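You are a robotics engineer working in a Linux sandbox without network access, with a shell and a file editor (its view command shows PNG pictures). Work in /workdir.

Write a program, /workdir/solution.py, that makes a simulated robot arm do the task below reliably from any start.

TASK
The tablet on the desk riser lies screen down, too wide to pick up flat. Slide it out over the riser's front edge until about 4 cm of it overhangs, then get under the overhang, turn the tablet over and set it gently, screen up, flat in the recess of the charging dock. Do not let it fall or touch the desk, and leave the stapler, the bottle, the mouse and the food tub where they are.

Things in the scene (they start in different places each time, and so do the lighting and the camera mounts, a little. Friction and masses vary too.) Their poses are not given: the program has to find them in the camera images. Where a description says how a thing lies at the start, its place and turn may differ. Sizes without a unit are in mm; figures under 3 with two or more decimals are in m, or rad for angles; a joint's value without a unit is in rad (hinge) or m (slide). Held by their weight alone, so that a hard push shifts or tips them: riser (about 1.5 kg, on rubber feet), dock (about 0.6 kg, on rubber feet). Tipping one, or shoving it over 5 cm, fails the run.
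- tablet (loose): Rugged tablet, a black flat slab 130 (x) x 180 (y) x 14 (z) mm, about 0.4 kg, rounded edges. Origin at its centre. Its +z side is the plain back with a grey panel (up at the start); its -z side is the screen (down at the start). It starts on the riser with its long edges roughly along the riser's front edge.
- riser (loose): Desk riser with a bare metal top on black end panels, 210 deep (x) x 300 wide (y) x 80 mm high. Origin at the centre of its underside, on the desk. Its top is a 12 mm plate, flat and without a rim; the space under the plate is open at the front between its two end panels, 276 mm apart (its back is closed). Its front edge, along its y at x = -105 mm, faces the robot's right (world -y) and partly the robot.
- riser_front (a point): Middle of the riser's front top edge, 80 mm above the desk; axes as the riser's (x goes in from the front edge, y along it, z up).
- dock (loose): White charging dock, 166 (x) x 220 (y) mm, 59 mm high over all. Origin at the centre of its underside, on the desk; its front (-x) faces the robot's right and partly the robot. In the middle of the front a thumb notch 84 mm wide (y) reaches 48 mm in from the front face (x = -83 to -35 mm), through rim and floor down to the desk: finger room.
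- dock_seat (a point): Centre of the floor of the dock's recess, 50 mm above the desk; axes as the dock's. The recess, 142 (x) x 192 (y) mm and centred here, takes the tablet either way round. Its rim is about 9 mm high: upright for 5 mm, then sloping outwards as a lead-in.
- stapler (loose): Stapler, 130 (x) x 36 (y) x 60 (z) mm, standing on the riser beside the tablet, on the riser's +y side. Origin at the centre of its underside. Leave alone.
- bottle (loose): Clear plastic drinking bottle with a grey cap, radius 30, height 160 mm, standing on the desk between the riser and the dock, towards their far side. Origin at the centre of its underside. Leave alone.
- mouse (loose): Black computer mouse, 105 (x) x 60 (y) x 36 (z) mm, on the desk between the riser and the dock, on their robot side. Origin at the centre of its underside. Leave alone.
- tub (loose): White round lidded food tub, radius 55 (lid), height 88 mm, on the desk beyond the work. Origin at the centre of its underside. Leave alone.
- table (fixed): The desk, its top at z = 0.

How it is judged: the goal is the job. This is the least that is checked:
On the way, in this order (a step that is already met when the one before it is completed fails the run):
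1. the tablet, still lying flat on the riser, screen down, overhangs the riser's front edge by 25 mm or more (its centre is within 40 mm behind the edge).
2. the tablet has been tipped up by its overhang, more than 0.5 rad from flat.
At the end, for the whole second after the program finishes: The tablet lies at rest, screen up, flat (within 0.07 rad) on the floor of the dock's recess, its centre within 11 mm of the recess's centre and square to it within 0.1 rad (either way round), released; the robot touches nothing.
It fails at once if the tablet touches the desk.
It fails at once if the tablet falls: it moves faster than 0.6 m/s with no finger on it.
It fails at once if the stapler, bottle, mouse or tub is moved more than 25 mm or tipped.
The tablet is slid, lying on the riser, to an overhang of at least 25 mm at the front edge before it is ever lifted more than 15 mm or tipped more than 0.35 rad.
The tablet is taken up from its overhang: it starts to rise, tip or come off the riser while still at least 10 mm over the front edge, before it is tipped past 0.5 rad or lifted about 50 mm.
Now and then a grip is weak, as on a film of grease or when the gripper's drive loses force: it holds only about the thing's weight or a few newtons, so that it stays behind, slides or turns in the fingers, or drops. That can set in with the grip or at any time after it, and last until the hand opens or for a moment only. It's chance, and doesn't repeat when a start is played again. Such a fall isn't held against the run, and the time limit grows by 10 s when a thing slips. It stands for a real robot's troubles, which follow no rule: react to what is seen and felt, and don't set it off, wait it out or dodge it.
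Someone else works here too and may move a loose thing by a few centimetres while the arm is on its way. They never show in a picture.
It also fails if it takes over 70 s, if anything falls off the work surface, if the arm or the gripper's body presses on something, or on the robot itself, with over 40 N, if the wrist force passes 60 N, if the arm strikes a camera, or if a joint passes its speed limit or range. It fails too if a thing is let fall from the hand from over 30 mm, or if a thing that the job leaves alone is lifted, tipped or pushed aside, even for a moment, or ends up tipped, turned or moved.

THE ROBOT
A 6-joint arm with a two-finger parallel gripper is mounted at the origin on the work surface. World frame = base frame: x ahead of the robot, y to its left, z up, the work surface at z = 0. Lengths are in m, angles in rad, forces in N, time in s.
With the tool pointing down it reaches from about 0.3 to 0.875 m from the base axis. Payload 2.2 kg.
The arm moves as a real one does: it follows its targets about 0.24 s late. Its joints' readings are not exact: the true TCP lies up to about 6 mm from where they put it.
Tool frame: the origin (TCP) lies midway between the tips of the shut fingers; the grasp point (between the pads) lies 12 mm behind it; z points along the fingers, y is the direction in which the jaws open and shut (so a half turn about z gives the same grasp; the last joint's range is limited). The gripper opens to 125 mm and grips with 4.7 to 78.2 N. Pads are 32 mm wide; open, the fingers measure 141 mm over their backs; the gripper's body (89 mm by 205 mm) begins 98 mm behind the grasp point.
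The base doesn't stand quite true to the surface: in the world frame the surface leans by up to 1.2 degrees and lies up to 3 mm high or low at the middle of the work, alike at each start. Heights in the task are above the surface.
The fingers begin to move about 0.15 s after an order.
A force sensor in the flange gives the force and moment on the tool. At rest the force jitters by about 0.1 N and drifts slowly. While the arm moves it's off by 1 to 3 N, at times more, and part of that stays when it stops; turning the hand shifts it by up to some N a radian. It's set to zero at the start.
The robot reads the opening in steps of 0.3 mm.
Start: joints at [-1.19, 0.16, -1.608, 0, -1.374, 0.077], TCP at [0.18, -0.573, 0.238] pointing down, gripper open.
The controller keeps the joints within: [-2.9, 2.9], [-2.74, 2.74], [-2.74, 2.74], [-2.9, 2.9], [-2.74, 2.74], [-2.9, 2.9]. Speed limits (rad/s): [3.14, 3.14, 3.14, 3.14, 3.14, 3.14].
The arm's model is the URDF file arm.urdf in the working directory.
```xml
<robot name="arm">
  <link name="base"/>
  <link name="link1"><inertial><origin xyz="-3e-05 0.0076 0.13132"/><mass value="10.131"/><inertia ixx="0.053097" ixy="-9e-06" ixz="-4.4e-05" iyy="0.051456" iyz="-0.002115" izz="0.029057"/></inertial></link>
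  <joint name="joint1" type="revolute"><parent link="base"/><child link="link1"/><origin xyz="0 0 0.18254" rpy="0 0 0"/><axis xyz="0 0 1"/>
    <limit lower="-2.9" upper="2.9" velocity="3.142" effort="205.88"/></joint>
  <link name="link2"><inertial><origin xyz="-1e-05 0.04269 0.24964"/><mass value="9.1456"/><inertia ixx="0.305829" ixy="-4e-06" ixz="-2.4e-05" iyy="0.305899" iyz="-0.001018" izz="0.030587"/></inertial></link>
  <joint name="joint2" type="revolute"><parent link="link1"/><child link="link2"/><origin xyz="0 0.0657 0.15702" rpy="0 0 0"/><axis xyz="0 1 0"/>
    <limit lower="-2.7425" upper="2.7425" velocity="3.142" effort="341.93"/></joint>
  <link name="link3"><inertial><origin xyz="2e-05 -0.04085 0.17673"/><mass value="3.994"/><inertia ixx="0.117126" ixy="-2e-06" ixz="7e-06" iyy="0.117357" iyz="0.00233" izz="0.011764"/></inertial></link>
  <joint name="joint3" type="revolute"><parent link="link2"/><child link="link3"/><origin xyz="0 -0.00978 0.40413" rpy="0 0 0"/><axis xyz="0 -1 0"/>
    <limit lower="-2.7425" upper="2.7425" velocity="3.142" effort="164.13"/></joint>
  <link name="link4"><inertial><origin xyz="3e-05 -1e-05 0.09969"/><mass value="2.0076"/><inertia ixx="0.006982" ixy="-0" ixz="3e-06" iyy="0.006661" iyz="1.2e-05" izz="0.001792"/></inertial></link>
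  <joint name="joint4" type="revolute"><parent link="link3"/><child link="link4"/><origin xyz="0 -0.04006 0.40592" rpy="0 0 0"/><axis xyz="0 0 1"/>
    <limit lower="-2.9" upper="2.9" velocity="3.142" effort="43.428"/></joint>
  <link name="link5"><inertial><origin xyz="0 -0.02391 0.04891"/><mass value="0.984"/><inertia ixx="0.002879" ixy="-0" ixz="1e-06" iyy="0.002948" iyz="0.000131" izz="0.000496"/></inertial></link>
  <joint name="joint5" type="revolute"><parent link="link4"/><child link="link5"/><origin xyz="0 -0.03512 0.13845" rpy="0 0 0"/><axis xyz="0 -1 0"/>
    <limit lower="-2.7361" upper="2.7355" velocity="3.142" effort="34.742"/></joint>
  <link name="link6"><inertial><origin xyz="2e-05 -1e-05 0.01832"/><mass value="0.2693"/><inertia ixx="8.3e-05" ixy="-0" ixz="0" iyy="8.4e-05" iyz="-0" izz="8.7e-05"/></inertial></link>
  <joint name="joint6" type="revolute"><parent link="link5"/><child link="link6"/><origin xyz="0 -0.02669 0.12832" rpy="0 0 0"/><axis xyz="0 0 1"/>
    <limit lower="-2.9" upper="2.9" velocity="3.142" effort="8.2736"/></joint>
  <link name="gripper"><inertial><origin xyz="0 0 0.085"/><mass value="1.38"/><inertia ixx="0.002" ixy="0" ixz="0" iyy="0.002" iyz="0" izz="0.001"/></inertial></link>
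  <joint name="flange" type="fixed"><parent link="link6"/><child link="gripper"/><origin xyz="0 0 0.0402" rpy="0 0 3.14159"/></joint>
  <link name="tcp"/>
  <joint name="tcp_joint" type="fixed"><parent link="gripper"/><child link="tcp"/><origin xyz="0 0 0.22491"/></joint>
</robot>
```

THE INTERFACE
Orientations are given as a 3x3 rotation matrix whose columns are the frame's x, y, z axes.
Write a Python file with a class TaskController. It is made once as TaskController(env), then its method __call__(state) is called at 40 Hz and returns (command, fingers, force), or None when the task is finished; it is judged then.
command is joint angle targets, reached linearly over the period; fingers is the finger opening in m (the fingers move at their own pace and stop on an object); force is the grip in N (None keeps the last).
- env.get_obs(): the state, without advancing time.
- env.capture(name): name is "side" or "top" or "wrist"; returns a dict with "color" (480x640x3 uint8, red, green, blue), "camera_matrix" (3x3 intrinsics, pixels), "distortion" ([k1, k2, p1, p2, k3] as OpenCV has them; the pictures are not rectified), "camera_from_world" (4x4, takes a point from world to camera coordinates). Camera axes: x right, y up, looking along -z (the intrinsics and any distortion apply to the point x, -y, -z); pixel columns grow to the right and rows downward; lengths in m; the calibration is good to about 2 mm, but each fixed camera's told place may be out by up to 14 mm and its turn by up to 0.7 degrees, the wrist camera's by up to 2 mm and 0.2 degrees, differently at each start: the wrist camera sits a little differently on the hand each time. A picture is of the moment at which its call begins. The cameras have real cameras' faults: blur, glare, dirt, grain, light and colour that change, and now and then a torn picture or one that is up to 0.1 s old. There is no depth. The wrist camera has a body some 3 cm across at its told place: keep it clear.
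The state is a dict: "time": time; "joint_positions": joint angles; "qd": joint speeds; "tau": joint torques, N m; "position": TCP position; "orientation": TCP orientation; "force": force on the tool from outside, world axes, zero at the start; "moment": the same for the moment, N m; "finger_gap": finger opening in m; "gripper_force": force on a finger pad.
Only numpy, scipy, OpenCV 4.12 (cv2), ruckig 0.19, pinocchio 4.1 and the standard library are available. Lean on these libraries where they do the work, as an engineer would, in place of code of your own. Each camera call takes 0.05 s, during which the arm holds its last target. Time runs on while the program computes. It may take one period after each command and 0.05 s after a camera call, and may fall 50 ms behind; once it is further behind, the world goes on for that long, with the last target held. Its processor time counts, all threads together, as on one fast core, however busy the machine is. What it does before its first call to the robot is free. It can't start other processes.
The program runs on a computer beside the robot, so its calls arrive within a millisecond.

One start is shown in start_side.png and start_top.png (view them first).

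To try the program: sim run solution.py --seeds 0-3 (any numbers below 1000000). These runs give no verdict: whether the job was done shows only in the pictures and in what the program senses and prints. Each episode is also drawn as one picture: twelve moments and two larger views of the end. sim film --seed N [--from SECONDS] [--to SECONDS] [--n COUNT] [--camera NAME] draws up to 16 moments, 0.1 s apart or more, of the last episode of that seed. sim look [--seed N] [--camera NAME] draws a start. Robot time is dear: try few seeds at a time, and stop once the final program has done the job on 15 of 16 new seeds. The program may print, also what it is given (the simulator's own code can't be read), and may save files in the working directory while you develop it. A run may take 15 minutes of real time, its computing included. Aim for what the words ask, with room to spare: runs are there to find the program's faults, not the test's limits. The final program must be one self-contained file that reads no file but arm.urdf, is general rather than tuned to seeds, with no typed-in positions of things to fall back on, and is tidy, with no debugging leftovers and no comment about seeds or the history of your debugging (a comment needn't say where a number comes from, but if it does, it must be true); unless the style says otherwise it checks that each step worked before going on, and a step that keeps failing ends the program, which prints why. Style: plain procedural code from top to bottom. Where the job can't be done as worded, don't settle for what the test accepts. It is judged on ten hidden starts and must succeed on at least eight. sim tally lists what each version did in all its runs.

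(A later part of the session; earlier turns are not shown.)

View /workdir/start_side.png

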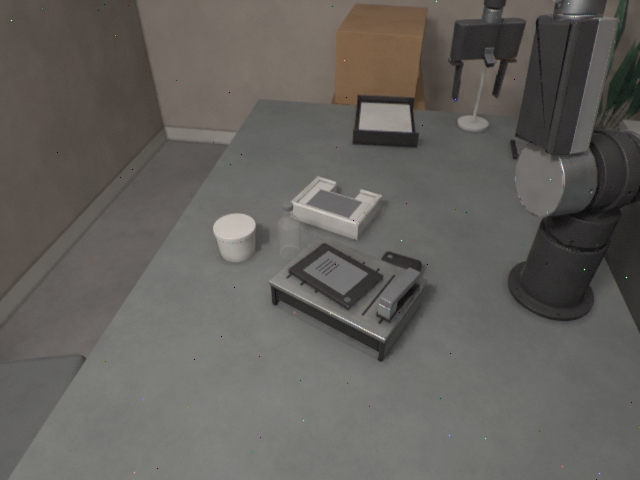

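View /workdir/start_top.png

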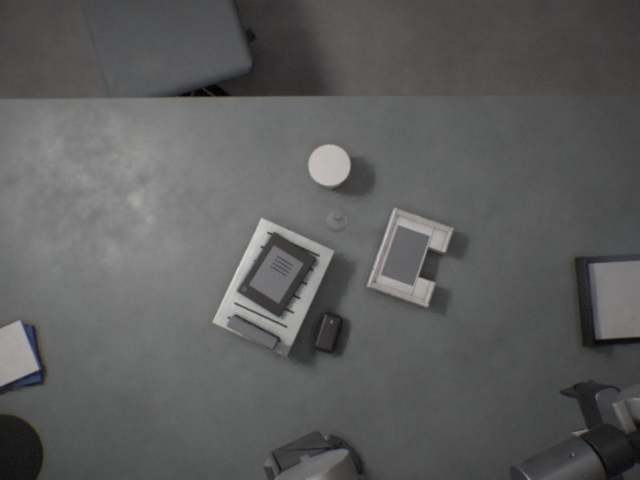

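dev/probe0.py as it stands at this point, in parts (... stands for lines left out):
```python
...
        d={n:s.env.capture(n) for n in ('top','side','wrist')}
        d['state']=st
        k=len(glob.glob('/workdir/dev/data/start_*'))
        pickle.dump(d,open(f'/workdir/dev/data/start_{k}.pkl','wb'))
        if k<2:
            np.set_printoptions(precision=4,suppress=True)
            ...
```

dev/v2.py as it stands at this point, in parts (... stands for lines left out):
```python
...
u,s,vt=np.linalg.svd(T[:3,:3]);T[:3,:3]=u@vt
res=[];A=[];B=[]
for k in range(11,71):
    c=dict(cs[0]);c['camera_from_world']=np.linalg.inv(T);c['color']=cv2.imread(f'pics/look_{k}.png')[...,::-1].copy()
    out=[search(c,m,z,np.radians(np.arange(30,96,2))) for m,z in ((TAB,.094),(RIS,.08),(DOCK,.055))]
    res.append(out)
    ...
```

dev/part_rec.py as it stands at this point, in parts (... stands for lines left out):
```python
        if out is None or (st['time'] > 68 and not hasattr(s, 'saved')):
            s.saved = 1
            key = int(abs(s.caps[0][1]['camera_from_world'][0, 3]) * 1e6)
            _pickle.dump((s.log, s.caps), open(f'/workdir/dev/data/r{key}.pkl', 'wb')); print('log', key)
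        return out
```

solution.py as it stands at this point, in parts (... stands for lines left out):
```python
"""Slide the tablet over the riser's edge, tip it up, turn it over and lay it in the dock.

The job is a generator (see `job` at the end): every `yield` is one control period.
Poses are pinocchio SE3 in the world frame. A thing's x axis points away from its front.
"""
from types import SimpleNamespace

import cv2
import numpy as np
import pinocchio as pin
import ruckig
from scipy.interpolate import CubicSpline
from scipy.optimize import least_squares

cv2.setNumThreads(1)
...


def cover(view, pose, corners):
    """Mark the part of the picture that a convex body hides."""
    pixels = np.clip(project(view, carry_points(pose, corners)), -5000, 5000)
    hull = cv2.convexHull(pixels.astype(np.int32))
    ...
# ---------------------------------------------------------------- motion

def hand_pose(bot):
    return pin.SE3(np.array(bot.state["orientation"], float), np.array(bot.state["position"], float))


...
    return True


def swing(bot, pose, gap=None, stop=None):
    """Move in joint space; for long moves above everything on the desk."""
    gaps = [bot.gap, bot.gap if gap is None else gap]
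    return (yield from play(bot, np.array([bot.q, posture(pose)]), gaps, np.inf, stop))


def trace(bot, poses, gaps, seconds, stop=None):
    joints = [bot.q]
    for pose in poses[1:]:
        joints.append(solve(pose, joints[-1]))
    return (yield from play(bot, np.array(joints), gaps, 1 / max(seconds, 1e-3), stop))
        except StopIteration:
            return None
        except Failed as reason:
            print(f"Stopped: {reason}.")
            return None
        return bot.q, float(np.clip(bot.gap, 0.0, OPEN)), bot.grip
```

```bash
cd /workdir; cat > dev/part_head.py <<'E'
"""Slide the tablet over the riser's edge, tip it up, turn it over and lay it in the dock.

1. Two fingertips push the tablet from behind until it overhangs the riser's front edge.
2. The open hand, pitched down, puts its lower finger under the overhang, tips the tablet up
   about its far edge until it is in line with the fingers, and grips it.
3. The hand rolls half a turn on its way to the dock.
4. The far edge is set on the floor of the recess, and the tablet is let down on the lower
   finger, which sinks into the thumb notch and draws out.

The job (see `job` at the end) is a generator: every `yield` is one control period.
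Poses are pinocchio SE3 in the world frame. A thing's x axis points away from its front, and the
tablet's z axis is taken to point up, whichever face is on top.
"""
from types import SimpleNamespace

import cv2
import numpy as np
import pinocchio as pin
import ruckig
from scipy.interpolate import CubicSpline
from scipy.optimize import least_squares

cv2.setNumThreads(1)

PERIOD = 0.025
ARM = pin.buildModelFromUrdf("arm.urdf")
ARM_DATA = ARM.createData()
TCP = ARM.getFrameId("tcp")
JOINT_RANGE = np.array([2.9, 2.74, 2.74, 2.9, 2.74, 2.9])
JOINT_SPEED = np.array([1.1, 1.0, 1.0, 1.5, 1.5, 1.9])

# Sizes of the hand and the things.
OPEN, PAD_WIDTH, FINGER_LENGTH = 0.125, 0.032, 0.110
WIDTH, LENGTH, THICKNESS, EDGE_RADIUS = 0.130, 0.180, 0.014, 0.003
RISER_TOP, RISER_FRONT = 0.080, -0.105
DOCK_FLOOR, DOCK_RIM = 0.050, 0.059

# Boxes that the hand keeps clear of, each in its owner's frame.
DOCK_BOX = ((-0.083, 0.083), (-0.110, 0.110), (0.0, DOCK_RIM))
RISER_BOX = ((-0.105, 0.105), (-0.150, 0.150), (0.0, RISER_TOP))
STAPLER_SIDE_BOX = ((-0.085, 0.085), (0.090, 0.155), (0.0, RISER_TOP + 0.060))

OVERHANG = 0.040
PUSH_GAP = 0.080
GRIP_FORCE, LIGHT_FORCE = 60.0, 15.0
LOOSE_GAP = 0.023      # the tablet leans on the lower finger, clear of the upper one
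BELOW = -0.08          # the tilt at which the lower pad passes clear under a flat tablet
BACK_OFF = 0.052       # along the fingers, from under the tablet's edge to clear of it
CARRY_HEIGHT = 0.33    # the rolling tablet passes over the bottle
FAR_EDGE_DOWN, FAR_EDGE_HOME = 0.060, 0.065    # dock x of the far edge, tilted and flat
# A hold: how deep the tablet is in the fingers, how far they are from its middle, and their skew.
SQUARE_HOLD = np.array([0.024, 0.0, 0.0])
# The hand's pitch when gripping and when the tablet is flat. The first pair with room is used.
PITCHES = np.radians([(45, 45), (45, 52), (48, 58), (54, 63)])


class Failed(Exception):
    """A step keeps failing; the program ends."""


class Slipped(Exception):
    """The tablet is out of the hand and has to be looked for."""


# ---------------------------------------------------------------- geometry

def shift(x=0.0, y=0.0, z=0.0):
    return pin.SE3(np.eye(3), np.array([x, y, z], float))


def turn(axis, angle):
    return pin.SE3(pin.utils.rotate(axis, float(angle)), np.zeros(3))


def carry_points(pose, points):
    return points @ pose.rotation.T + pose.translation


def heading(pose):
    return np.arctan2(pose.rotation[1, 0], pose.rotation[0, 0])


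def distance(a, b):
    return np.linalg.norm(a.translation - b.translation)


def mismatch(a, b):
    """How far apart two poses are, with a turn counted at 0.1 m from the origin."""
    return distance(a, b) + 0.1 * np.linalg.norm(pin.log3(a.rotation.T @ b.rotation))


def at_height(pose, z):
    return shift(z=z - pose.translation[2]) * pose


def box_corners(xs, ys, zs):
    return np.array([(x, y, z) for x in xs for y in ys for z in zs], float)


TABLET_CORNERS = box_corners(*[(-side / 2, side / 2) for side in (WIDTH, LENGTH, THICKNESS)])
HINGE = shift(WIDTH / 2, 0, -THICKNESS / 2)    # the tablet's far lower edge
DOWN = turn("x", np.pi)                        # fingers down, jaws along y
LEVEL = turn("y", np.pi / 2) * turn("z", np.pi / 2)    # fingers along x, jaws along z


def at_edge(hinge, tilt, pitch, gap, roll, hold=SQUARE_HOLD):
    """The hand with its lower pad under the near edge of a tablet tilted about `hinge`."""
    depth, aside, skew = hold
    return (hinge * turn("y", tilt) * shift(-WIDTH, aside) * turn("y", pitch - tilt)
            * turn("z", skew) * shift(depth, 0, gap / 2) * turn("x", roll) * LEVEL)


def gripping(hinge, tilt, roll, hold=SQUARE_HOLD):
    return at_edge(hinge, tilt, tilt, THICKNESS, roll, hold)


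def held_tablet(hand, roll, hold):
    return hand * gripping(HINGE, 0, roll, hold).inverse()


def hold_of(hand, roll, tablet):
    fingers = tablet.actInv(hand * (turn("x", roll) * LEVEL).inverse())
    x, y, _ = fingers.translation
    skew = heading(fingers)
    depth = (x + WIDTH / 2) / np.cos(skew)
    return np.array([depth, y - depth * np.sin(skew), skew])


def overhang(scene):
    return RISER_FRONT + WIDTH / 2 - scene.riser.actInv(scene.tablet).translation[0]


def clearance(hand, boxes):
    """The least distance from the gripper's body to any of the (pose, box) pairs."""
    body = box_corners(np.linspace(-0.045, 0.045, 5), np.linspace(-0.103, 0.103, 21),
                       np.linspace(-FINGER_LENGTH, -0.21, 11))
    least = np.inf
    for pose, box in boxes:
        points = carry_points(pose.actInv(hand), body)
        least = min(least, np.linalg.norm(points - np.clip(points, *np.transpose(box)), axis=1).min())
    return least


E
cat > dev/part_vision.py <<'E'
# ---------------------------------------------------------------- vision
# A thing's look is a list of straight edges in its own frame:
# (axis across the edge, place on that axis, from, to, height, brighter side, kind).
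# A "print" edge is flat, a "wall" edge tops a wall that falls away on its darker side,
# and a "slab" edge is one side of the tablet's rounded outline.

def rectangle(x0, x1, y0, y1, z, inside, kind):
    return [(0, x0, y0, y1, z, inside, kind), (0, x1, y0, y1, z, -inside, kind),
            (1, y0, x0, x1, z, inside, kind), (1, y1, x0, x1, z, -inside, kind)]


OUTLINE = rectangle(-WIDTH / 2, WIDTH / 2, -LENGTH / 2, LENGTH / 2, 0.0, -1, "slab")
BACK_UP = OUTLINE + rectangle(-0.045, 0.045, -0.060, 0.060, THICKNESS / 2, 1, "print")
SCREEN_UP = OUTLINE + rectangle(-0.050, 0.050, -0.075, 0.075, THICKNESS / 2, 1, "print")
RISER = rectangle(-0.105, 0.105, -0.150, 0.150, RISER_TOP, 1, "wall") + [
    (1, slot + side * 0.0022, -0.075, 0.075, RISER_TOP, side, "print")
    for slot in np.linspace(-0.12, 0.12, 7) for side in (-1, 1)]
DOCK_OUTSIDE = [(0, 0.083, -0.110, 0.110, DOCK_RIM, -1, "wall"),
                (0, -0.083, -0.110, -0.042, DOCK_RIM, 1, "wall"),
                (0, -0.083, 0.042, 0.110, DOCK_RIM, 1, "wall"),
                (1, -0.110, -0.083, 0.083, DOCK_RIM, 1, "wall"),
                (1, 0.110, -0.083, 0.083, DOCK_RIM, -1, "wall")]
DOCK = DOCK_OUTSIDE + rectangle(-0.030, 0.060, -0.070, 0.070, DOCK_FLOOR, -1, "print") + [
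    (1, side * 0.042, -0.071, -0.035, DOCK_FLOOR, side, "wall") for side in (-1, 1)]

# How far a fitted pose may stray from its guess, along and about its own axes.
FREE = np.array([0.02, 0.02, 0.005, 0.006, 0.006, 0.1])
IN_PLANE = np.array([0.02, 0.02, 0.0, 0.0, 0.0, 0.1])
FIXED_CAMERAS = ["top", "side"]


def project(view, points):
    pixels = carry_points(view.from_world, points) @ view.matrix.T
    return pixels[..., :2] / np.maximum(pixels[..., 2:], 1e-3)


def cover(view, pose, corners):
    """Mark the part of the picture that a convex body hides."""
    pixels = np.clip(project(view, carry_points(pose, corners)), -5000, 5000)
    hull = cv2.convexHull(pixels.astype(np.int32))
    cv2.fillConvexPoly(view.free, hull, 0)
    cv2.polylines(view.free, [hull], True, 0, 3)


def take_view(bot, camera, hidden_by=()):
    """A rectified grey picture, with the robot and the (pose, corners) bodies masked out."""
    shot = bot.env.capture(camera)
    matrix = np.array(shot["camera_matrix"], float)
    grey = shot["color"].astype(np.float32) @ np.float32([0.2, 0.4, 0.4])
    grey = cv2.undistort(grey, matrix, np.array(shot["distortion"], float))
    told = turn("x", np.pi) * pin.SE3(np.array(shot["camera_from_world"], float))
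    view = SimpleNamespace(grey=cv2.GaussianBlur(grey, (0, 0), 0.8), matrix=matrix,
                           from_world=told * bot.camera_fix[camera],
                           free=np.zeros(grey.shape, np.uint8))
    view.free[6:-6, 6:-6] = 1
    hand, jaw = forward(np.array(bot.state["joint_positions"])), bot.state["finger_gap"] / 2
    for side in (-1, 1):
        cover(view, hand, np.vstack([
            box_corners((-0.018, 0.018), (side * jaw, side * (jaw + 0.009)), (0.002,)),
            box_corners((-0.019, 0.019), (side * jaw, side * (jaw + 0.020)), (-FINGER_LENGTH,))]))
    if camera == "wrist":
        view.free[322:] = 0    # the gripper's body fills the foot of the picture
    else:
        cover(view, hand, box_corners((-0.045, 0.045), (-0.103, 0.103), (-FINGER_LENGTH, -0.2)))
        cover(view, hand, box_corners((-0.045, 0.045), (-0.045, 0.045), (-0.2, -0.44)))
        cover(view, ARM_DATA.oMi[4], box_corners((-0.055, 0.055), (-0.06, 0.06), (-0.45, 0.19)))
        cover(view, ARM_DATA.oMi[5], box_corners((-0.05, 0.05), (-0.08, 0.09), (-0.05, 0.05)))
    for pose, corners in hidden_by:
        cover(view, pose, corners)
    return view


def score_map(view, look, frame, span, step):
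    """How well the look fits the picture at each shift of up to `span` steps in `frame`'s plane."""
    border = int(0.17 / step)
    half, count, height = span + border, 2 * span + 1, look[-1][4]
    corner = view.from_world * frame * shift(-half * step, -half * step, height)
    warp = view.matrix @ np.c_[corner.rotation[:, :2] * step, corner.translation]
    grey, free = (cv2.warpPerspective(image, warp, (2 * half + 1, 2 * half + 1),
                                      flags=cv2.WARP_INVERSE_MAP | cv2.INTER_LINEAR)
                  for image in (view.grey, view.free))
    flat = cv2.GaussianBlur(np.log(grey + 10), (0, 0), 0.8)
    dx, dy = cv2.Sobel(flat, -1, 1, 0, scale=1 / 8), cv2.Sobel(flat, -1, 0, 1, scale=1 / 8)
    weight = free / (cv2.magnitude(dx, dy) + 0.02)
    sums = [np.cumsum(dx * weight, 0), np.cumsum(dy * weight, 1).T]
    eye = (view.from_world * frame).inverse().translation
    score = np.zeros((count, count), np.float32)
    for axis, place, start, end, z, bright, _ in look:
        foot = eye[[axis, 1 - axis, 1 - axis]]
        in_plane = foot + (np.array([place, start, end]) - foot) * (eye[2] - height) / (eye[2] - z)
        at, low, high = np.clip(np.round(in_plane / step).astype(int), -border, border) + border
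        strip = sums[axis][:, at:at + count]
        total = strip[high:high + count] - strip[low:low + count]
        score += bright * (total.T if axis else total)
    return score


def search(views, look, around, reach, swivel):
    """Coarse search for a thing in the plane of `around`, within `reach` m and `swivel` rad."""
    step, span = 0.003, int(reach / 0.003)
    best, best_pose = -np.inf, around
    for angle in 0.04 * np.arange(-round(swivel / 0.04), round(swivel / 0.04) + 1):
        frame = around * turn("z", angle)
        score = sum(score_map(view, look, frame, span, step) for view in views)
        _, peak, _, (column, row) = cv2.minMaxLoc(score)
        if peak > best:
            best, best_pose = peak, frame * shift((column - span) * step, (row - span) * step)
    return best_pose


def edge_points(view, look, pose):
    """Points on the edges that show from a view, with their directions, bright sides and weights."""
    eye = (view.from_world * pose).inverse().translation
    rows = []
    for axis, place, start, end, height, bright, kind in look:
        across, along = np.eye(3)[axis], np.eye(3)[1 - axis]
        base, to_bright = across * place + [0, 0, height], across * bright
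        if kind == "wall" and (place - eye[axis]) * bright > 0.03 * (eye[2] - height):
            continue
        if kind == "slab":
            to_bright = np.cross(along, eye - base)
            to_bright *= np.sign(to_bright[axis] * bright) / np.linalg.norm(to_bright)
            base += EDGE_RADIUS * (to_bright - across * bright)
            base[2] += np.sign(to_bright[2]) * (THICKNESS / 2 - EDGE_RADIUS)
        rows += [(base + at * along, along, to_bright, 0.8 if kind == "print" else 0.4)
                 for at in np.arange(start + 0.006, end - 0.005, 0.004)]
    return [np.array(column) for column in zip(*rows)]


def sample(image, pixels):
    return cv2.remap(image, pixels.astype(np.float32), None, cv2.INTER_LINEAR)


def match_edges(view, look, pose, window):
    """Find the step in brightness within `window` pixels of each visible edge point."""
    points, alongs, brights, weights = edge_points(view, look, pose)
    pixels = project(view, carry_points(pose, points))
    tangents = project(view, carry_points(pose, points + 0.001 * alongs)) - pixels
    tangents /= np.linalg.norm(tangents, axis=1, keepdims=True) + 1e-9
    normals = tangents[:, ::-1] * [1, -1]
    to_bright = project(view, carry_points(pose, points + 0.001 * brights)) - pixels
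    normals *= np.sign(np.sum(normals * to_bright, 1))[:, None]
    offsets = np.arange(-window - 1, window + 1.1, 0.5)
    lines = pixels[:, None] + offsets[:, None] * normals[:, None]
    profile = np.mean([sample(view.grey, lines + k * tangents[:, None]) for k in (-1, 0, 1)], 0)
    slope = np.gradient(profile, 0.5, axis=1)
    rows, peak = np.arange(len(points)), np.argmax(slope[:, 1:-1], 1) + 1
    before, top, after = slope[rows, peak - 1], slope[rows, peak], slope[rows, peak + 1]
    offset = offsets[peak] + 0.25 * (after - before) / np.maximum(2 * top - before - after, 1e-6)
    visible = sample(view.free, lines).min(1) > 0
    found = visible & (top >= np.maximum(before, after)) & (top > 0.6 + 0.008 * profile.mean(1))
    return SimpleNamespace(view=view, points=points[found], normals=normals[found],
                           target=(np.sum(pixels * normals, 1) + offset)[found],
                           weights=weights[found], expected=max(visible.sum(), 0.35 * len(points)))


def refine(views, look, guess, spread):
    """Fit a pose to the edges. Returns it and the share of visible edge points that agree."""
    def moved(x):
        return guess * pin.SE3(pin.exp3(x[3:6] * spread[3:]), x[:3] * spread[:3])

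    def misses(x):
        # x[6] stands for the distance by which blur and glare spread bright areas into dark ones.
        pose = moved(x)
        return np.hstack([np.sum(project(m.view, carry_points(pose, m.points)) * m.normals, 1)
                          - m.target - 0.3 * x[6] for m in matches])

    def costs(x):
        miss = misses(x) / (0.25 * window)
        return np.r_[weights * np.sign(miss) * np.sqrt(np.log1p(miss ** 2)), x]

    x = np.zeros(7)
    for window in (5, 3, 2):
        matches = [match_edges(view, look, moved(x), window) for view in views]
        weights = np.hstack([m.weights for m in matches])
        if len(weights) < 25:
            return guess, 0.0
        x = least_squares(costs, x, method="lm", xtol=1e-3, ftol=1e-4).x
    return moved(x), np.count_nonzero(np.abs(misses(x)) < 1.0) / sum(m.expected for m in matches)


def spot(bot, cameras, look, around, spread=IN_PLANE, reach=0.06, swivel=0.2, hidden_by=()):
    """A thing's pose once two sets of pictures agree on it, or None."""
    earlier = []
    for _ in range(4):
        views = [take_view(bot, camera, hidden_by) for camera in cameras]
        start = earlier[-1] if len(earlier) == 1 else search(views, look, around, reach, swivel)
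        pose, agreement = refine(views, look, start, spread)
        trace_fit(bot, cameras, look, pose, agreement)  # DEV
        if agreement > 0.4:
            for other in earlier:
                if mismatch(pose, other) < 0.004:
                    return pin.SE3.Interpolate(pose, other, 0.5)
            earlier.append(pose)
    return None


def observe(name, *args, **options):
    """Like `spot`, for a thing that the job cannot do without."""
    pose = spot(*args, **options)
    if pose is None:
        raise Failed(f"the cameras cannot find the {name}")
    return pose


def align_cameras(bot, look, pose, hidden_by=()):
    """Correct the fixed cameras on a thing that the wrist camera has placed, and note in
    `bot.aligned` those that could see it."""
    bot.aligned = []
    for camera in FIXED_CAMERAS:
        seen = spot(bot, [camera], look, pose, reach=0.05, swivel=0.04, hidden_by=hidden_by)
        if seen is not None:
            bot.camera_fix[camera] = bot.camera_fix[camera] * seen * pose.inverse()
            bot.aligned.append(camera)


E
python3 - <<'E'
s=open('/workdir/dev/part_motion.py').read()
s=s.replace('''    return pin.SE3(np.array(bot.state["orientation"], float), np.array(bot.state["position"], float))''','''    return forward(np.array(bot.state["joint_positions"]))''')
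s=s.replace('''def swing(bot, pose, gap=None, stop=None):
    """Move in joint space; for long moves above everything on the desk."""
    gaps = [bot.gap, bot.gap if gap is None else gap]
    return (yield from play(bot, np.array([bot.q, posture(pose)]), gaps, np.inf, stop))
''','''def swing(bot, pose, gap=None):
    """Move in joint space; for long moves above everything on the desk."""
    gaps = [bot.gap, bot.gap if gap is None else gap]
    yield from play(bot, np.array([bot.q, posture(pose)]), gaps, np.inf)
''')
s=s.replace('''seconds, stop=None):
    joints''','''seconds, stop=None):
    """Move the hand through a list of poses, the first of which is where it is."""
    joints''')
s=s[:s.index("def bump")]+'''def rise(bot, height):
    hand = forward(bot.q)
    yield from glide(bot, at_height(hand, max(height, hand.translation[2])), 0.22)


def felt(bot, periods):
    return np.mean(bot.forces[-periods:], 0)


def bump(bot, limit):
    """A stop condition: the force on the hand has changed by more than `limit` from now."""
    before = felt(bot, 6)
    return lambda: np.linalg.norm(felt(bot, 2) - before) > limit


'''
open('/workdir/dev/part_motion.py','w').write(s)
E
cat > dev/part_job.py <<'E'
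# ---------------------------------------------------------------- looking at the scene

def tablet_look(scene):
    return SCREEN_UP if scene.screen_up else BACK_UP


def seat_of(dock):
    """Where the tablet's far edge is set down."""
    return dock * shift(FAR_EDGE_DOWN, 0, DOCK_FLOOR)


def survey(bot):
    """Search the desk from above; the fronts face the robot's right and partly the robot."""
    desk = shift(0.55) * turn("z", np.pi / 3)
    on_riser = shift(z=RISER_TOP + THICKNESS / 2)
    tablet = observe("tablet", bot, ["top"], BACK_UP, desk * on_riser, reach=0.5, swivel=0.68)
    riser = observe("riser", bot, ["top"], RISER, tablet * on_riser.inverse(), reach=0.1,
                    swivel=0.32, hidden_by=[(tablet, TABLET_CORNERS)])
    dock = observe("dock", bot, ["top"], DOCK, desk, reach=0.5, swivel=0.56,
                   hidden_by=[(riser, box_corners(*RISER_BOX))])
    return SimpleNamespace(tablet=tablet, riser=riser, dock=dock, screen_up=False)


def look_at_riser(bot, scene):
    yield from settle(bot)
    look = tablet_look(scene)
    scene.tablet = observe("tablet", bot, ["wrist"], look, scene.tablet, FREE, swivel=0.32)
    align_cameras(bot, look, scene.tablet)
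    scene.riser = observe("riser", bot, ["wrist"], RISER, scene.riser, FREE,
                          hidden_by=[(scene.tablet, TABLET_CORNERS)])


def check_hold(bot, scene, roll, hold):
    """See how the tablet sits in the hand. A change within the cameras' error is ignored."""
    if bot.state["finger_gap"] < 0.7 * THICKNESS:
        raise Slipped("the hand is empty")
    hand = hand_pose(bot)
    expected = held_tablet(hand, roll, hold)
    for reach, swivel in ((0.012, 0.08), (0.06, 0.8)):
        seen = spot(bot, bot.aligned or FIXED_CAMERAS, tablet_look(scene), expected,
                    reach=reach, swivel=swivel)
        if seen is not None:
            print("   hold", np.round(hold_of(hand, roll, seen), 4))  # DEV
            moved = mismatch(seen, expected) > (0.005 if bot.aligned else 0.015)
            return hold_of(hand, roll, seen) if moved else hold
    return hold


def find_tablet_again(bot, scene, home):
    """Stand back and search the riser and the dock for the tablet. True if it is at the dock."""
    yield from rise(bot, CARRY_HEIGHT)
    yield from swing(bot, home, OPEN)
    yield from settle(bot)
    views = [take_view(bot, "top")]
    finds = []
    for at_dock, base, height in ((False, scene.riser, RISER_TOP), (True, scene.dock, DOCK_FLOOR)):
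        for look in (BACK_UP, SCREEN_UP):
            start = search(views, look, base * shift(z=height + THICKNESS / 2), 0.13, 0.6)
            pose, agreement = refine(views, look, start, IN_PLANE)
            finds.append((agreement, at_dock, look is SCREEN_UP, pose))
    print("   finds", [f[:3] for f in finds])  # DEV
    agreement, at_dock, scene.screen_up, scene.tablet = max(finds, key=lambda find: find[0])
    if agreement < 0.4:
        raise Failed("the tablet is not lying flat on the riser or the dock, where it could be taken")
    if at_dock and not scene.screen_up:
        raise Failed("the tablet fell on the dock screen down")
    return at_dock


# ---------------------------------------------------------------- handling the tablet

def behind_tablet(frame, tablet):
    """The place in `frame` from which the fingertips start a push in its -x direction."""
    place = frame.actInv(tablet)
    corners = carry_points(place, TABLET_CORNERS)
    return corners[:, 0].max() + PAD_WIDTH / 2 + 0.006, place.translation[1]


def push(bot, start, end):
    """Lower the fingertips to `start`, push along to `end` and come up. False if it met a knock."""
    clear = yield from glide(bot, start, 0.04, stop=bump(bot, 8))
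    if clear:
        yield from wait(0.2)
        clear = yield from glide(bot, end, 0.06, stop=bump(bot, 14))
        yield from wait(0.25)
        back = start.translation - end.translation
        yield from glide(bot, shift(*(0.008 * back / np.linalg.norm(back))) * forward(bot.q), 0.1)
    yield from rise(bot, 0.2)
    return clear


def slide_out(bot, scene):
    """Push the tablet square and over the riser's front edge."""
    for _ in range(4):
        _, lane = behind_tablet(scene.riser, scene.tablet)
        yield from swing(bot, scene.riser * shift(-0.11, lane, 0.21) * DOWN, OPEN)
        yield from look_at_riser(bot, scene)
        behind, lane = behind_tablet(scene.riser, scene.tablet)
        end = RISER_FRONT - OVERHANG + WIDTH + PAD_WIDTH / 2
        if behind < end + 0.003:
            return
        track = scene.riser * shift(0, lane, RISER_TOP + 0.006)
        yield from glide(bot, track * shift(behind, 0, 0.028) * DOWN, 0.25, PUSH_GAP)
        yield from settle(bot)
        seen = spot(bot, ["wrist"] + bot.aligned, tablet_look(scene), scene.tablet)
        if seen is not None and mismatch(seen, scene.tablet) > 0.008:
            print("The tablet has been moved; looking again.")
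            scene.tablet = seen
            yield from rise(bot, 0.2)
            continue
        if (yield from push(bot, track * shift(behind) * DOWN, track * shift(end) * DOWN)):
            scene.tablet = scene.riser * shift(end - PAD_WIDTH / 2, lane, RISER_TOP) * HINGE.inverse()
            return
        print("The fingers met something while pushing; looking again.")
    raise Failed("the tablet cannot be pushed to the riser's edge")


def choose_roll(scene):
    """The way up for the hand at the riser that leaves the last joint most room there and,
    turned over if need be, at the dock."""
    def last_joint(roll):
        ends = ((scene.tablet * HINGE, roll), (seat_of(scene.dock), roll + np.pi * (not scene.screen_up)))
        return max(abs(posture(gripping(hinge, PITCHES[-1, 0], way))[5]) for hinge, way in ends)

    return min((0.0, np.pi), key=last_joint)


def choose_pitches(hinge, roll, hold, boxes):
    """The flattest pitches at which the arm reaches and the hand clears the boxes."""
    for lean, pitch in PITCHES:
        under = at_edge(hinge, BELOW, pitch, OPEN, roll, hold)
        poses = [under, under * shift(z=-BACK_OFF), gripping(hinge, lean, roll, hold)]
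        if all(reachable(posture(pose), 0.12) and clearance(pose, boxes) > 0.015 for pose in poses):
            break
    return lean, pitch


def face_overhang(bot, scene, roll):
    """Bring the open hand in front of the overhang and look. Returns the pitches to use."""
    lean, pitch = choose_pitches(scene.tablet * HINGE, roll, SQUARE_HOLD, [(scene.dock, DOCK_BOX)])
    print("   pitches", np.degrees([lean, pitch]), roll)  # DEV
    for attempt in range(3):
        ready = at_edge(scene.tablet * HINGE, BELOW, pitch, OPEN, roll) * shift(z=-BACK_OFF)
        if attempt == 0:
            yield from swing(bot, shift(z=0.05) * ready, OPEN)
        yield from glide(bot, ready, 0.15)
        before = scene.tablet
        yield from look_at_riser(bot, scene)
        if mismatch(scene.tablet, before) < 0.015:
            break
    return lean, pitch


def tilt_tablet(bot, hinges, tilts, pitches, gaps, roll, hold, seconds):
    """Swing the tablet about its far edge on the lower finger. The lists hold (from, to)."""
    shares = np.linspace(0, 1, 15)
    tilts, pitches, gaps = (np.interp(shares, (0, 1), ends) for ends in (tilts, pitches, gaps))
    poses = [at_edge(pin.SE3.Interpolate(*hinges, share), tilt, pitch, gap, roll, hold)
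             for share, tilt, pitch, gap in zip(shares, tilts, pitches, gaps)]
    return (yield from trace(bot, poses, gaps, seconds, bump(bot, 18)))


def touch_down(bot, hinge, lean, roll, hold):
    """Lower the held tablet until its far edge lands; returns how far above `hinge` that was."""
    landed = gripping(hinge, lean, roll, hold)
    yield from glide(bot, shift(z=0.011) * landed, 0.03, stop=bump(bot, 8))
    yield from wait(0.2)
    hanging = felt(bot, 6)[2]
    for _ in range(3):
        missed = yield from glide(bot, shift(z=-0.010) * landed, 0.01,
                                  stop=lambda: felt(bot, 2)[2] > hanging + 3.0)
        yield from wait(0.3)
        if missed or felt(bot, 4)[2] > hanging + 1.8:
            break
    print("   landed", np.round(hand_pose(bot).translation - landed.translation, 4), felt(bot, 4)[2] - hanging)  # DEV
    return (hand_pose(bot).translation - landed.translation)[2]


def lay_down(bot, hinge, slide, lean, pitch, roll, hold):
    """Loosen the grip on a tablet standing on `hinge`, lower it flat and draw the finger out.
    On the way down the far edge slides forward by `slide`."""
    hold = np.r_[np.clip(hold[0], 0.016, 0.028), hold[1:]]
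    bot.gap, bot.grip = THICKNESS, LIGHT_FORCE
    yield from glide(bot, at_edge(hinge, lean, lean, LOOSE_GAP, roll, hold), 0.009, LOOSE_GAP)
    if not (yield from tilt_tablet(bot, (hinge, hinge * shift(slide)), (lean, BELOW), (lean, pitch),
                                   (LOOSE_GAP, OPEN), roll, hold, 3.0)):
        print("The hand met something while lowering the tablet.")
    yield from glide(bot, forward(bot.q) * shift(z=-BACK_OFF), 0.08)
    yield from rise(bot, 0.2)


def pick_up(bot, scene, roll, lean, pitch):
    """Tip the tablet up by its overhang, grip it and lift it a little. Returns the hold, or None
    if it did not work and the tablet is back on the riser."""
    hinge = scene.tablet * HINGE
    under = at_edge(hinge, BELOW, pitch, OPEN, roll)
    yield from glide(bot, under * shift(z=-0.04), 0.1)
    if not (yield from glide(bot, under, 0.06, stop=bump(bot, 8))):
        print("The finger did not get under the overhang.")
        yield from glide(bot, under * shift(z=-BACK_OFF), 0.1)
        yield from rise(bot, 0.2)
        return None
    if not (yield from tilt_tablet(bot, (hinge, hinge), (BELOW, lean), (pitch, lean),
                                   (OPEN, LOOSE_GAP), roll, SQUARE_HOLD, 2.2)):
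        raise Failed("the tablet is stuck and will not tip up")
    yield from glide(bot, shift(z=0.002) * gripping(hinge, lean, roll), 0.015, THICKNESS - 0.002)
    yield from wait(0.2)
    bot.gap, bot.grip = 0.0, GRIP_FORCE
    yield from wait(0.5)

    hold, height = SQUARE_HOLD, 0.0
    if bot.state["gripper_force"] > GRIP_FORCE / 2:
        yield from glide(bot, shift(z=0.016) * forward(bot.q), 0.05)
        yield from settle(bot)
        hold = check_hold(bot, scene, roll, hold)
        steady = np.all(np.abs(hold - SQUARE_HOLD) < (0.007, 0.012, 0.08))
        if steady and bot.state["gripper_force"] > GRIP_FORCE / 2:
            return hold
        height = yield from touch_down(bot, hinge, lean, roll, hold)
    print("The grip is weak; putting the tablet back to take it afresh.")
    yield from lay_down(bot, shift(z=height) * hinge, 0.0, lean, pitch, roll, hold)
    return None


def take_from_riser(bot, scene):
    """Slide the tablet out and pick it up. Returns the hand's roll and the hold."""
    for attempt in range(4):
        if not scene.overhanging:
            yield from slide_out(bot, scene)
        roll = choose_roll(scene)
        lean, pitch = yield from face_overhang(bot, scene, roll)
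        print("   overhang", round(overhang(scene), 4))  # DEV
        scene.overhanging = overhang(scene) > 0.030
        if not scene.overhanging:
            print("The overhang is too short; pushing again.")
            yield from rise(bot, 0.22)
            continue
        hold = yield from pick_up(bot, scene, roll, lean, pitch)
        if hold is not None:
            return roll, hold
    raise Failed("the tablet cannot be picked up")


def put_in_dock(bot, scene, roll, hold):
    """Turn the tablet screen up on the way to the dock and lay it in the recess."""
    yield from rise(bot, CARRY_HEIGHT)
    if not scene.screen_up:
        scene.screen_up, roll, hold = True, roll + np.pi, hold * (1, -1, -1)
    boxes = [(scene.riser, RISER_BOX), (scene.riser, STAPLER_SIDE_BOX)]
    lean, pitch = choose_pitches(seat_of(scene.dock), roll, hold, boxes)
    above = gripping(seat_of(scene.dock), lean, roll, hold)
    yield from swing(bot, at_height(above, CARRY_HEIGHT))
    yield from glide(bot, shift(z=0.09) * above, 0.2)

    landings = 0
    for look in range(8):
        yield from settle(bot)
        in_the_way = [(held_tablet(hand_pose(bot), roll, hold), TABLET_CORNERS)]
        scene.dock = observe("dock", bot, ["wrist"], DOCK, scene.dock, FREE, hidden_by=in_the_way)
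        if look == 0:
            align_cameras(bot, DOCK, scene.dock, in_the_way)
        hold = check_hold(bot, scene, roll, hold)
        seat = seat_of(scene.dock)
        if look == 0 or mismatch(gripping(seat, lean, roll, hold), above) > 0.008:
            lean, pitch = choose_pitches(seat, roll, hold, boxes)
            print("   pitches", np.degrees([lean, pitch]), roll)  # DEV
            above = gripping(seat, lean, roll, hold)
            yield from glide(bot, shift(z=0.025) * above, 0.12)
            continue
        height = yield from touch_down(bot, seat, lean, roll, hold)
        if bot.state["finger_gap"] < 0.7 * THICKNESS:
            raise Slipped("the hand is empty")
        landings += 1
        if -0.009 < height < 0.006 or landings == 3:
            slide = FAR_EDGE_HOME - FAR_EDGE_DOWN
            yield from lay_down(bot, shift(z=height) * seat, slide, lean, pitch, roll, hold)
            scene.tablet = scene.dock * shift(z=DOCK_FLOOR + THICKNESS / 2)
            return
        print("The tablet's edge missed the floor of the recess; looking again.")
        yield from glide(bot, shift(z=0.025) * above, 0.1)
    raise Failed("the tablet cannot be lined up with the dock")


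def see_it_seated(bot, scene):
    """Check that the tablet lies inside the rim, and push in any side that rides on it."""
    for _ in range(5):
        yield from swing(bot, scene.dock * shift(-0.08, 0, 0.2) * DOWN, OPEN)
        yield from settle(bot)
        scene.dock = observe("dock", bot, ["wrist"], DOCK_OUTSIDE, scene.dock)
        scene.tablet = observe("tablet", bot, ["wrist"], SCREEN_UP, scene.tablet, swivel=0.4)
        print("   final", np.round(scene.dock.actInv(scene.tablet).translation, 4), round(heading(scene.dock.actInv(scene.tablet)), 3))  # DEV
        sides = []
        for quarter, half_size in enumerate((WIDTH / 2, LENGTH / 2) * 2):
            frame = scene.dock * turn("z", quarter * np.pi / 2)
            reach = carry_points(frame.actInv(scene.tablet), TABLET_CORNERS)[:, 0].max()
            sides.append((reach - half_size, half_size, frame))
        excess, half_size, frame = max(sides, key=lambda side: side[0])
        if excess < 0.008:
            return
        print("The tablet rides on the dock's rim; pushing it in.")
        behind, lane = behind_tablet(frame, scene.tablet)
        track = frame * shift(0, lane, DOCK_RIM + 0.004)
        hand = min((DOWN, turn("z", np.pi) * DOWN), key=lambda way: abs(posture(track * way)[5]))
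        yield from swing(bot, at_height(track * shift(behind) * hand, 0.2), PUSH_GAP)
        yield from glide(bot, track * shift(behind, 0, 0.028) * hand, 0.2)
        yield from push(bot, track * shift(behind) * hand,
                        track * shift(half_size + PAD_WIDTH / 2 + 0.001) * hand)
    raise Failed("the tablet will not settle in the recess")


# ---------------------------------------------------------------- the job

def job(bot):
    home = hand_pose(bot)
    scene = survey(bot)
    for _ in range(3):
        scene.overhanging = False
        try:
            roll, hold = yield from take_from_riser(bot, scene)
            yield from put_in_dock(bot, scene, roll, hold)
            break
        except Slipped as reason:
            print(f"The tablet slipped: {reason}.")
            if (yield from find_tablet_again(bot, scene, home)):
                break
    else:
        raise Failed("the tablet keeps slipping out of the hand")
    yield from see_it_seated(bot, scene)
    print("The tablet lies screen up in the dock.")


class TaskController:
    def __init__(self, env):
        self.bot = SimpleNamespace(
            env=env, state=None, q=None, gap=OPEN, grip=LIGHT_FORCE, forces=[], aligned=[],
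            camera_fix={camera: shift() for camera in FIXED_CAMERAS + ["wrist"]})
        self.steps = job(self.bot)

    def __call__(self, state):
        bot = self.bot
        bot.state = state
        bot.forces.append(np.array(state["force"]))
        if bot.q is None:
            bot.q = np.array(state["joint_positions"])
        try:
            next(self.steps)
        except StopIteration:
            return None
        except Failed as reason:
            print(f"Stopped: {reason}.")
            return None
        return bot.q, float(np.clip(bot.gap, 0.0, OPEN)), bot.grip
E
cat >> dev/part_rec.py <<'E'
def trace_fit(bot, cameras, look, pose, agreement):
    name = [k for k in ('BACK_UP','SCREEN_UP','RISER','DOCK','DOCK_OUTSIDE') if globals()[k] is look][0]
    bot.env.owner.log[-1:] and None
    _fits.append(f"{bot.state['time']:.1f} {'+'.join(cameras)} {name} {np.round(pose.translation*1000,1)} {np.round(pin.rpy.matrixToRpy(pose.rotation)*1000)} {agreement:.2f}")
_fits = []
np.set_printoptions(suppress=True)
E
sed -i "s|; print('log', key)|; print('log', key); open(f'/workdir/dev/data/r{key}.txt','w').write('\\\\n'.join(_fits))|" dev/part_rec.py
cat > dev/build.sh <<'E'
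cd /workdir; cat dev/part_head.py dev/part_vision.py dev/part_motion.py dev/part_job.py > dev/full.py; grep -v "# DEV" dev/full.py > solution.py; cat dev/full.py dev/part_rec.py > dev/rec.py
E
sh dev/build.sh
cat > dev/t3.py <<'E'
exec(open('/workdir/dev/off.py').read())
print(LEVEL.rotation)
cs=[pickle.load(open(f'dev/data/start_{k}.pkl','rb')) for k in range(12)]
T=np.mean([np.linalg.inv(c['top']['camera_from_world']) for c in cs],0);u,s,vt=np.linalg.svd(T[:3,:3]);T[:3,:3]=u@vt
shots=[c['top'] for c in cs]
for k in range(11,71):
    c=dict(shots[0]);c['camera_from_world']=np.linalg.inv(T);c['color']=cv2.imread(f'pics/look_{k}.png')[...,::-1].copy();shots.append(c)
_r=refine
def refine(*a):
    p,s=_r(*a);ag.append(round(s,2));return p,s
for i,c in enumerate(shots):
    ag=[]
    bot=SimpleNamespace(env=SimpleNamespace(capture=lambda n:c),state=cs[0]['state'],camera_fix={'top':shift()})
    try: sc=survey(bot)
    except Failed as e: print(i+88,e,ag);continue
    place=sc.riser.actInv(sc.tablet)
    sc.tablet=sc.riser*shift(-.015,place.translation[1],.08)*HINGE.inverse()
    roll=choose_roll(sc)
    a=choose_pitches(sc.tablet*HINGE,roll,SQUARE_HOLD,[(sc.dock,DOCK_BOX)])
    bx=[(sc.riser,RISER_BOX),(sc.riser,STAPLER_SIDE_BOX)]
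    b=choose_pitches(seat_of(sc.dock),roll+np.pi,SQUARE_HOLD,bx)
    q0=posture(at_height(gripping(sc.tablet*HINGE,a[0],roll),CARRY_HEIGHT));q1=posture(at_height(gripping(seat_of(sc.dock),b[0],roll+np.pi),CARRY_HEIGHT))
    low=min(carry_points(held_tablet(forward(q0+(q1-q0)*s),roll,SQUARE_HOLD),TABLET_CORNERS)[:,2].min() for s in np.linspace(0,1,30))
    print(i+88,np.array(ag[::2]),np.round(np.r_[place.translation[:2],heading(place)],3),round(roll),np.degrees(a+b).round(),round(clearance(at_edge(seat_of(sc.dock),BELOW,b[1],OPEN,roll+np.pi),bx),3),round(low,3),np.abs([q0,q1]).max(0).round(2)[[2,3,5]])
E
python3 dev/t3.py
```

```text
[[ 0. -0.  1.]
 [ 1.  0.  0.]
 [-0.  1.  0.]]
88 [0.74 0.79 0.87] [ 0.003 -0.034 -0.022] 3 [45. 45. 45. 52.] 0.151 0.186 [2.29 0.7  2.25]
89 [0.84 0.79 0.75] [ 0.001 -0.021 -0.053] 0 [45. 45. 45. 45.] 0.076 0.207 [2.03 0.73 2.75]
90 [0.71 0.83 1.  ] [ 0.014 -0.028 -0.019] 0 [54. 63. 45. 45.] 0.337 0.185 [1.86 0.79 2.5 ]
91 [0.76 0.82 0.81] [ 0.021 -0.02   0.117] 3 [45. 45. 45. 45.] 0.299 0.214 [2.13 0.74 2.79]
92 [0.92 0.73 0.64] [ 0.012 -0.018 -0.028] 3 [45. 45. 45. 45.] 0.268 0.194 [2.1  0.78 2.94]
93 [0.92 0.75 0.92] [ 0.003 -0.043 -0.156] 3 [45. 45. 45. 45.] 0.274 0.19 [2.06 0.77 2.9 ]
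94 [0.81 0.8  0.84] [ 0.021 -0.025 -0.019] 0 [45. 45. 45. 45.] 0.103 0.199 [2.21 0.7  2.69]
95 [0.91 0.83 0.84] [ 0.01  -0.036 -0.078] 0 [45. 45. 45. 45.] 0.204 0.194 [1.71 0.78 2.86]
96 [0.93 0.81 0.93] [ 0.01  -0.038 -0.1  ] 3 [45. 45. 45. 45.] 0.379 0.184 [1.99 0.78 2.83]
97 [0.79 0.81 0.95] [ 0.01  -0.03  -0.159] 0 [45. 45. 48. 58.] 0.017 0.188 [1.95 0.73 2.72]
98 [0.9  0.43 0.73] [ 0.035 -0.01   0.136] 3 [45. 45. 45. 45.] 0.285 0.222 [2.26 0.75 2.64]
99 [0.98 0.82 0.86] [ 0.014 -0.034  0.054] 0 [54. 63. 45. 45.] 0.368 0.186 [1.92 0.77 2.57]
100 [0.83 0.79 0.92] [ 0.005 -0.015  0.043] 3 [45. 45. 45. 45.] 0.414 0.234 [2.13 0.73 2.8 ]
101 [0.79 0.52 1.  ] [ 0.007 -0.013 -0.012] 0 [45. 45. 45. 45.] 0.027 0.199 [1.96 0.78 2.72]
102 [0.94 0.77 1.  ] [ 0.006 -0.041  0.091] 3 [45. 45. 45. 45.] 0.292 0.234 [2.12 0.79 2.86]
103 [0.9  0.65 1.  ] [ 0.01  -0.031 -0.024] 0 [45. 45. 45. 45.] 0.14 0.227 [1.83 0.79 2.82]
104 [0.83 0.8  1.  ] [ 0.016 -0.044  0.078] 0 [54. 63. 45. 45.] 0.239 0.182 [1.87 0.79 2.57]
105 [0.79 0.68 0.99] [ 0.006 -0.029 -0.1  ] 3 [45. 45. 45. 45.] 0.419 0.19 [2.03 0.75 2.77]
106 [0.83 0.83 0.84] [ 0.002 -0.026  0.154] 0 [45. 45. 45. 45.] 0.031 0.202 [1.9  0.76 2.84]
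107 [0.97 0.81 0.73] [ 0.018 -0.037 -0.139] 3 [45. 45. 45. 45.] 0.476 0.216 [2.   0.79 2.66]
108 [0.64 0.71 1.  ] [ 0.013 -0.03  -0.035] 3 [45. 45. 45. 45.] 0.397 0.22 [2.21 0.78 2.53]
109 [0.9  0.79 1.  ] [ 0.022 -0.015  0.052] 3 [45. 45. 48. 58.] 0.343 0.185 [2.12 0.72 2.23]
110 [0.9  0.8  0.97] [ 0.01 -0.03 -0.14] 0 [45. 45. 45. 45.] 0.079 0.199 [1.68 0.8  2.84]
111 [0.86 0.78 0.88] [ 0.004 -0.034 -0.133] 3 [45. 45. 45. 45.] 0.264 0.19 [1.79 0.8  2.69]
112 [0.79 0.75 0.92] [ 0.017 -0.044  0.151] 0 [45. 52. 45. 45.] 0.38 0.176 [2.32 0.77 2.15]
113 [0.94 0.83 0.73] [ 0.016 -0.029 -0.062] 3 [45. 45. 45. 45.] 0.277 0.193 [1.86 0.8  2.96]
114 [0.52 0.65 1.  ] [ 0.004 -0.042  0.017] 0 [45. 45. 45. 45.] 0.253 0.239 [2.21 0.7  2.72]
115 [0.59 0.65 1.  ] [ 0.012 -0.003 -0.018] 0 [45. 45. 45. 45.] 0.199 0.247 [2.1  0.74 2.8 ]
116 [0.73 0.64 1.  ] [ 0.01  -0.037  0.146] 3 [45. 45. 45. 45.] 0.487 0.201 [1.9  0.78 2.86]
117 [0.93 0.48 1.  ] [ 0.01  -0.015 -0.093] 3 [45. 45. 45. 45.] 0.438 0.22 [2.1  0.76 2.79]
118 [0.71 0.81 0.94] [ 0.02  -0.043  0.052] 0 [45. 45. 45. 45.] 0.019 0.193 [1.52 0.8  2.94]
119 [0.96 0.72 0.91] [ 0.02  -0.041 -0.097] 0 [54. 63. 45. 45.] 0.464 0.195 [1.91 0.77 2.57]
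120 [0.96 0.86 0.87] [ 0.014 -0.043 -0.047] 3 [45. 45. 45. 45.] 0.284 0.2 [1.89 0.79 2.8 ]
121 [0.76 0.48 0.91] [ 0.001 -0.013  0.129] 0 [54. 63. 45. 45.] 0.414 0.229 [2.18 0.77 2.57]
122 [0.94 0.82 0.86] [ 0.022 -0.043  0.053] 3 [45. 45. 45. 45.] 0.269 0.197 [2.06 0.78 2.93]
123 [0.83 0.84 0.84] [ 0.019 -0.029  0.109] 3 [45. 45. 54. 63.] 0.131 0.173 [1.76 0.78 2.36]
124 [0.78 0.82 0.94] [ 0.007 -0.036  0.151] 0 [45. 45. 45. 45.] 0.037 0.185 [1.68 0.79 2.76]
125 [0.83 0.82 0.99] [ 0.003 -0.027 -0.09 ] 3 [45. 45. 45. 45.] 0.282 0.2 [1.9  0.77 2.85]
126 [0.87 0.77 0.96] [ 0.004 -0.021 -0.124] 3 [45. 45. 45. 45.] 0.588 0.204 [1.83 0.78 2.72]
127 [0.86 0.53 0.97] [ 0.002 -0.006  0.141] 3 [45. 45. 45. 45.] 0.441 0.196 [1.86 0.79 2.77]
128 [0.93 0.8  0.89] [ 0.008 -0.018  0.103] 0 [45. 45. 54. 63.] 0.0 0.187 [1.47 0.77 2.93]
129 [0.81 0.77 0.71] [ 0.006 -0.039 -0.146] 0 [45. 45. 45. 45.] 0.023 0.231 [2.23 0.78 2.58]
130 [0.93 0.77 0.84] [-0.001 -0.031  0.067] 0 [45. 45. 45. 45.] 0.147 0.183 [1.88 0.76 2.72]
131 [0.95 0.78 0.96] [ 0.019 -0.021  0.071] 3 [45. 45. 45. 45.] 0.25 0.193 [1.92 0.79 2.81]
132 [0.86 0.75 1.  ] [ 0.008 -0.015 -0.091] 0 [45. 45. 45. 45.] 0.232 0.233 [2.01 0.79 2.69]
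133 [0.79 0.76 0.7 ] [ 0.015 -0.021 -0.084] 3 [45. 45. 45. 45.] 0.39 0.247 [2.17 0.79 2.69]
134 [0.7  0.85 0.86] [ 0.007 -0.027 -0.147] 0 [45. 45. 45. 45.] 0.102 0.185 [1.94 0.76 2.71]
135 [0.72 0.82 0.7 ] [ 0.013 -0.028 -0.123] 3 [45. 45. 45. 45.] 0.45 0.21 [1.99 0.8  2.76]
136 [0.85 0.74 0.98] [ 0.016 -0.029 -0.12 ] 3 [45. 45. 54. 63.] 0.158 0.202 [2.   0.79 3.08]
137 [0.9  0.83 0.85] [ 0.012 -0.019  0.102] 3 [45. 45. 45. 45.] 0.554 0.208 [1.96 0.76 2.83]
138 [0.91 0.82 0.73] [ 0.014 -0.034 -0.092] 3 [45. 45. 45. 45.] 0.306 0.196 [1.91 0.79 2.87]
139 [0.94 0.82 0.89] [ 0.018 -0.042 -0.115] 0 [48. 58. 45. 45.] 0.381 0.212 [2.34 0.79 2.14]
140 [0.78 0.68 0.98] [ 0.019 -0.044 -0.157] 3 [45. 45. 45. 45.] 0.459 0.189 [1.99 0.75 2.85]
141 [0.77 0.66 0.96] [ 0.018 -0.023 -0.14 ] 3 [45. 45. 48. 58.] 0.206 0.165 [1.97 0.75 2.3 ]
142 [0.69 0.56 0.99] [ 0.012 -0.03  -0.091] 0 [45. 45. 45. 45.] 0.07 0.22 [2.01 0.76 2.73]
143 [0.68 0.6  1.  ] [ 0.001 -0.036 -0.059] 3 [45. 45. 45. 45.] 0.452 0.202 [2.04 0.78 2.94]
144 [0.98 0.85 1.  ] [ 0.003 -0.04  -0.108] 0 [45. 45. 45. 52.] 0.023 0.197 [2.04 0.79 2.81]
145 [0.88 0.75 0.99] [ 0.02  -0.037 -0.075] 3 [45. 45. 45. 45.] 0.273 0.202 [2.07 0.79 2.66]
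146 [0.86 0.52 0.85] [ 0.    -0.008 -0.132] 3 [45. 45. 45. 45.] 0.433 0.213 [2.13 0.76 2.67]
147 [0.9  0.84 0.78] [ 0.002 -0.027 -0.158] 0 [45. 45. 45. 52.] 0.018 0.193 [1.8  0.8  2.83]
148 [0.83 0.82 0.75] [ 0.014 -0.027  0.157] 0 [45. 45. 45. 45.] 0.1 0.198 [2.08 0.76 2.57]
149 [0.75 0.81 1.  ] [ 0.01  -0.019  0.146] 3 [45. 45. 45. 45.] 0.326 0.195 [1.73 0.8  2.69]
150 [0.72 0.66 1.  ] [ 0.005 -0.028  0.13 ] 3 [45. 45. 45. 45.] 0.407 0.194 [1.9  0.78 2.95]
151 [0.92 0.75 0.86] [ 0.009 -0.043  0.03 ] 0 [45. 45. 45. 45.] 0.23 0.196 [1.65 0.79 2.76]
152 [0.92 0.79 0.84] [ 0.014 -0.018  0.091] 0 [45. 45. 45. 45.] 0.05 0.201 [2.06 0.78 2.65]
153 [0.88 0.8  0.85] [-0.    -0.016 -0.136] 3 [45. 45. 45. 45.] 0.462 0.195 [2.17 0.75 2.68]
154 [0.79 0.79 0.99] [ 0.003 -0.033  0.114] 3 [45. 45. 45. 45.] 0.361 0.194 [1.97 0.75 2.73]
155 [0.8  0.69 1.  ] [ 0.006 -0.035 -0.137] 3 [45. 45. 45. 45.] 0.47 0.193 [2.21 0.68 2.62]
156 [0.88 0.76 0.76 0.74] [ 0.002 -0.016 -0.121] 0 [45. 45. 45. 52.] 0.026 0.205 [1.92 0.79 2.78]
157 [0.95 0.85 0.98] [ 0.015 -0.038 -0.028] 0 [45. 45. 45. 45.] 0.097 0.187 [1.89 0.76 2.87]
158 [0.71 0.86 0.99] [ 0.02  -0.03  -0.003] 0 [45. 45. 45. 45.] 0.087 0.19 [1.78 0.8  2.68]
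159 [0.93 0.81 0.62] [ 0.008 -0.042 -0.111] 0 [45. 45. 45. 45.] 0.046 0.212 [1.95 0.8  2.85]
```

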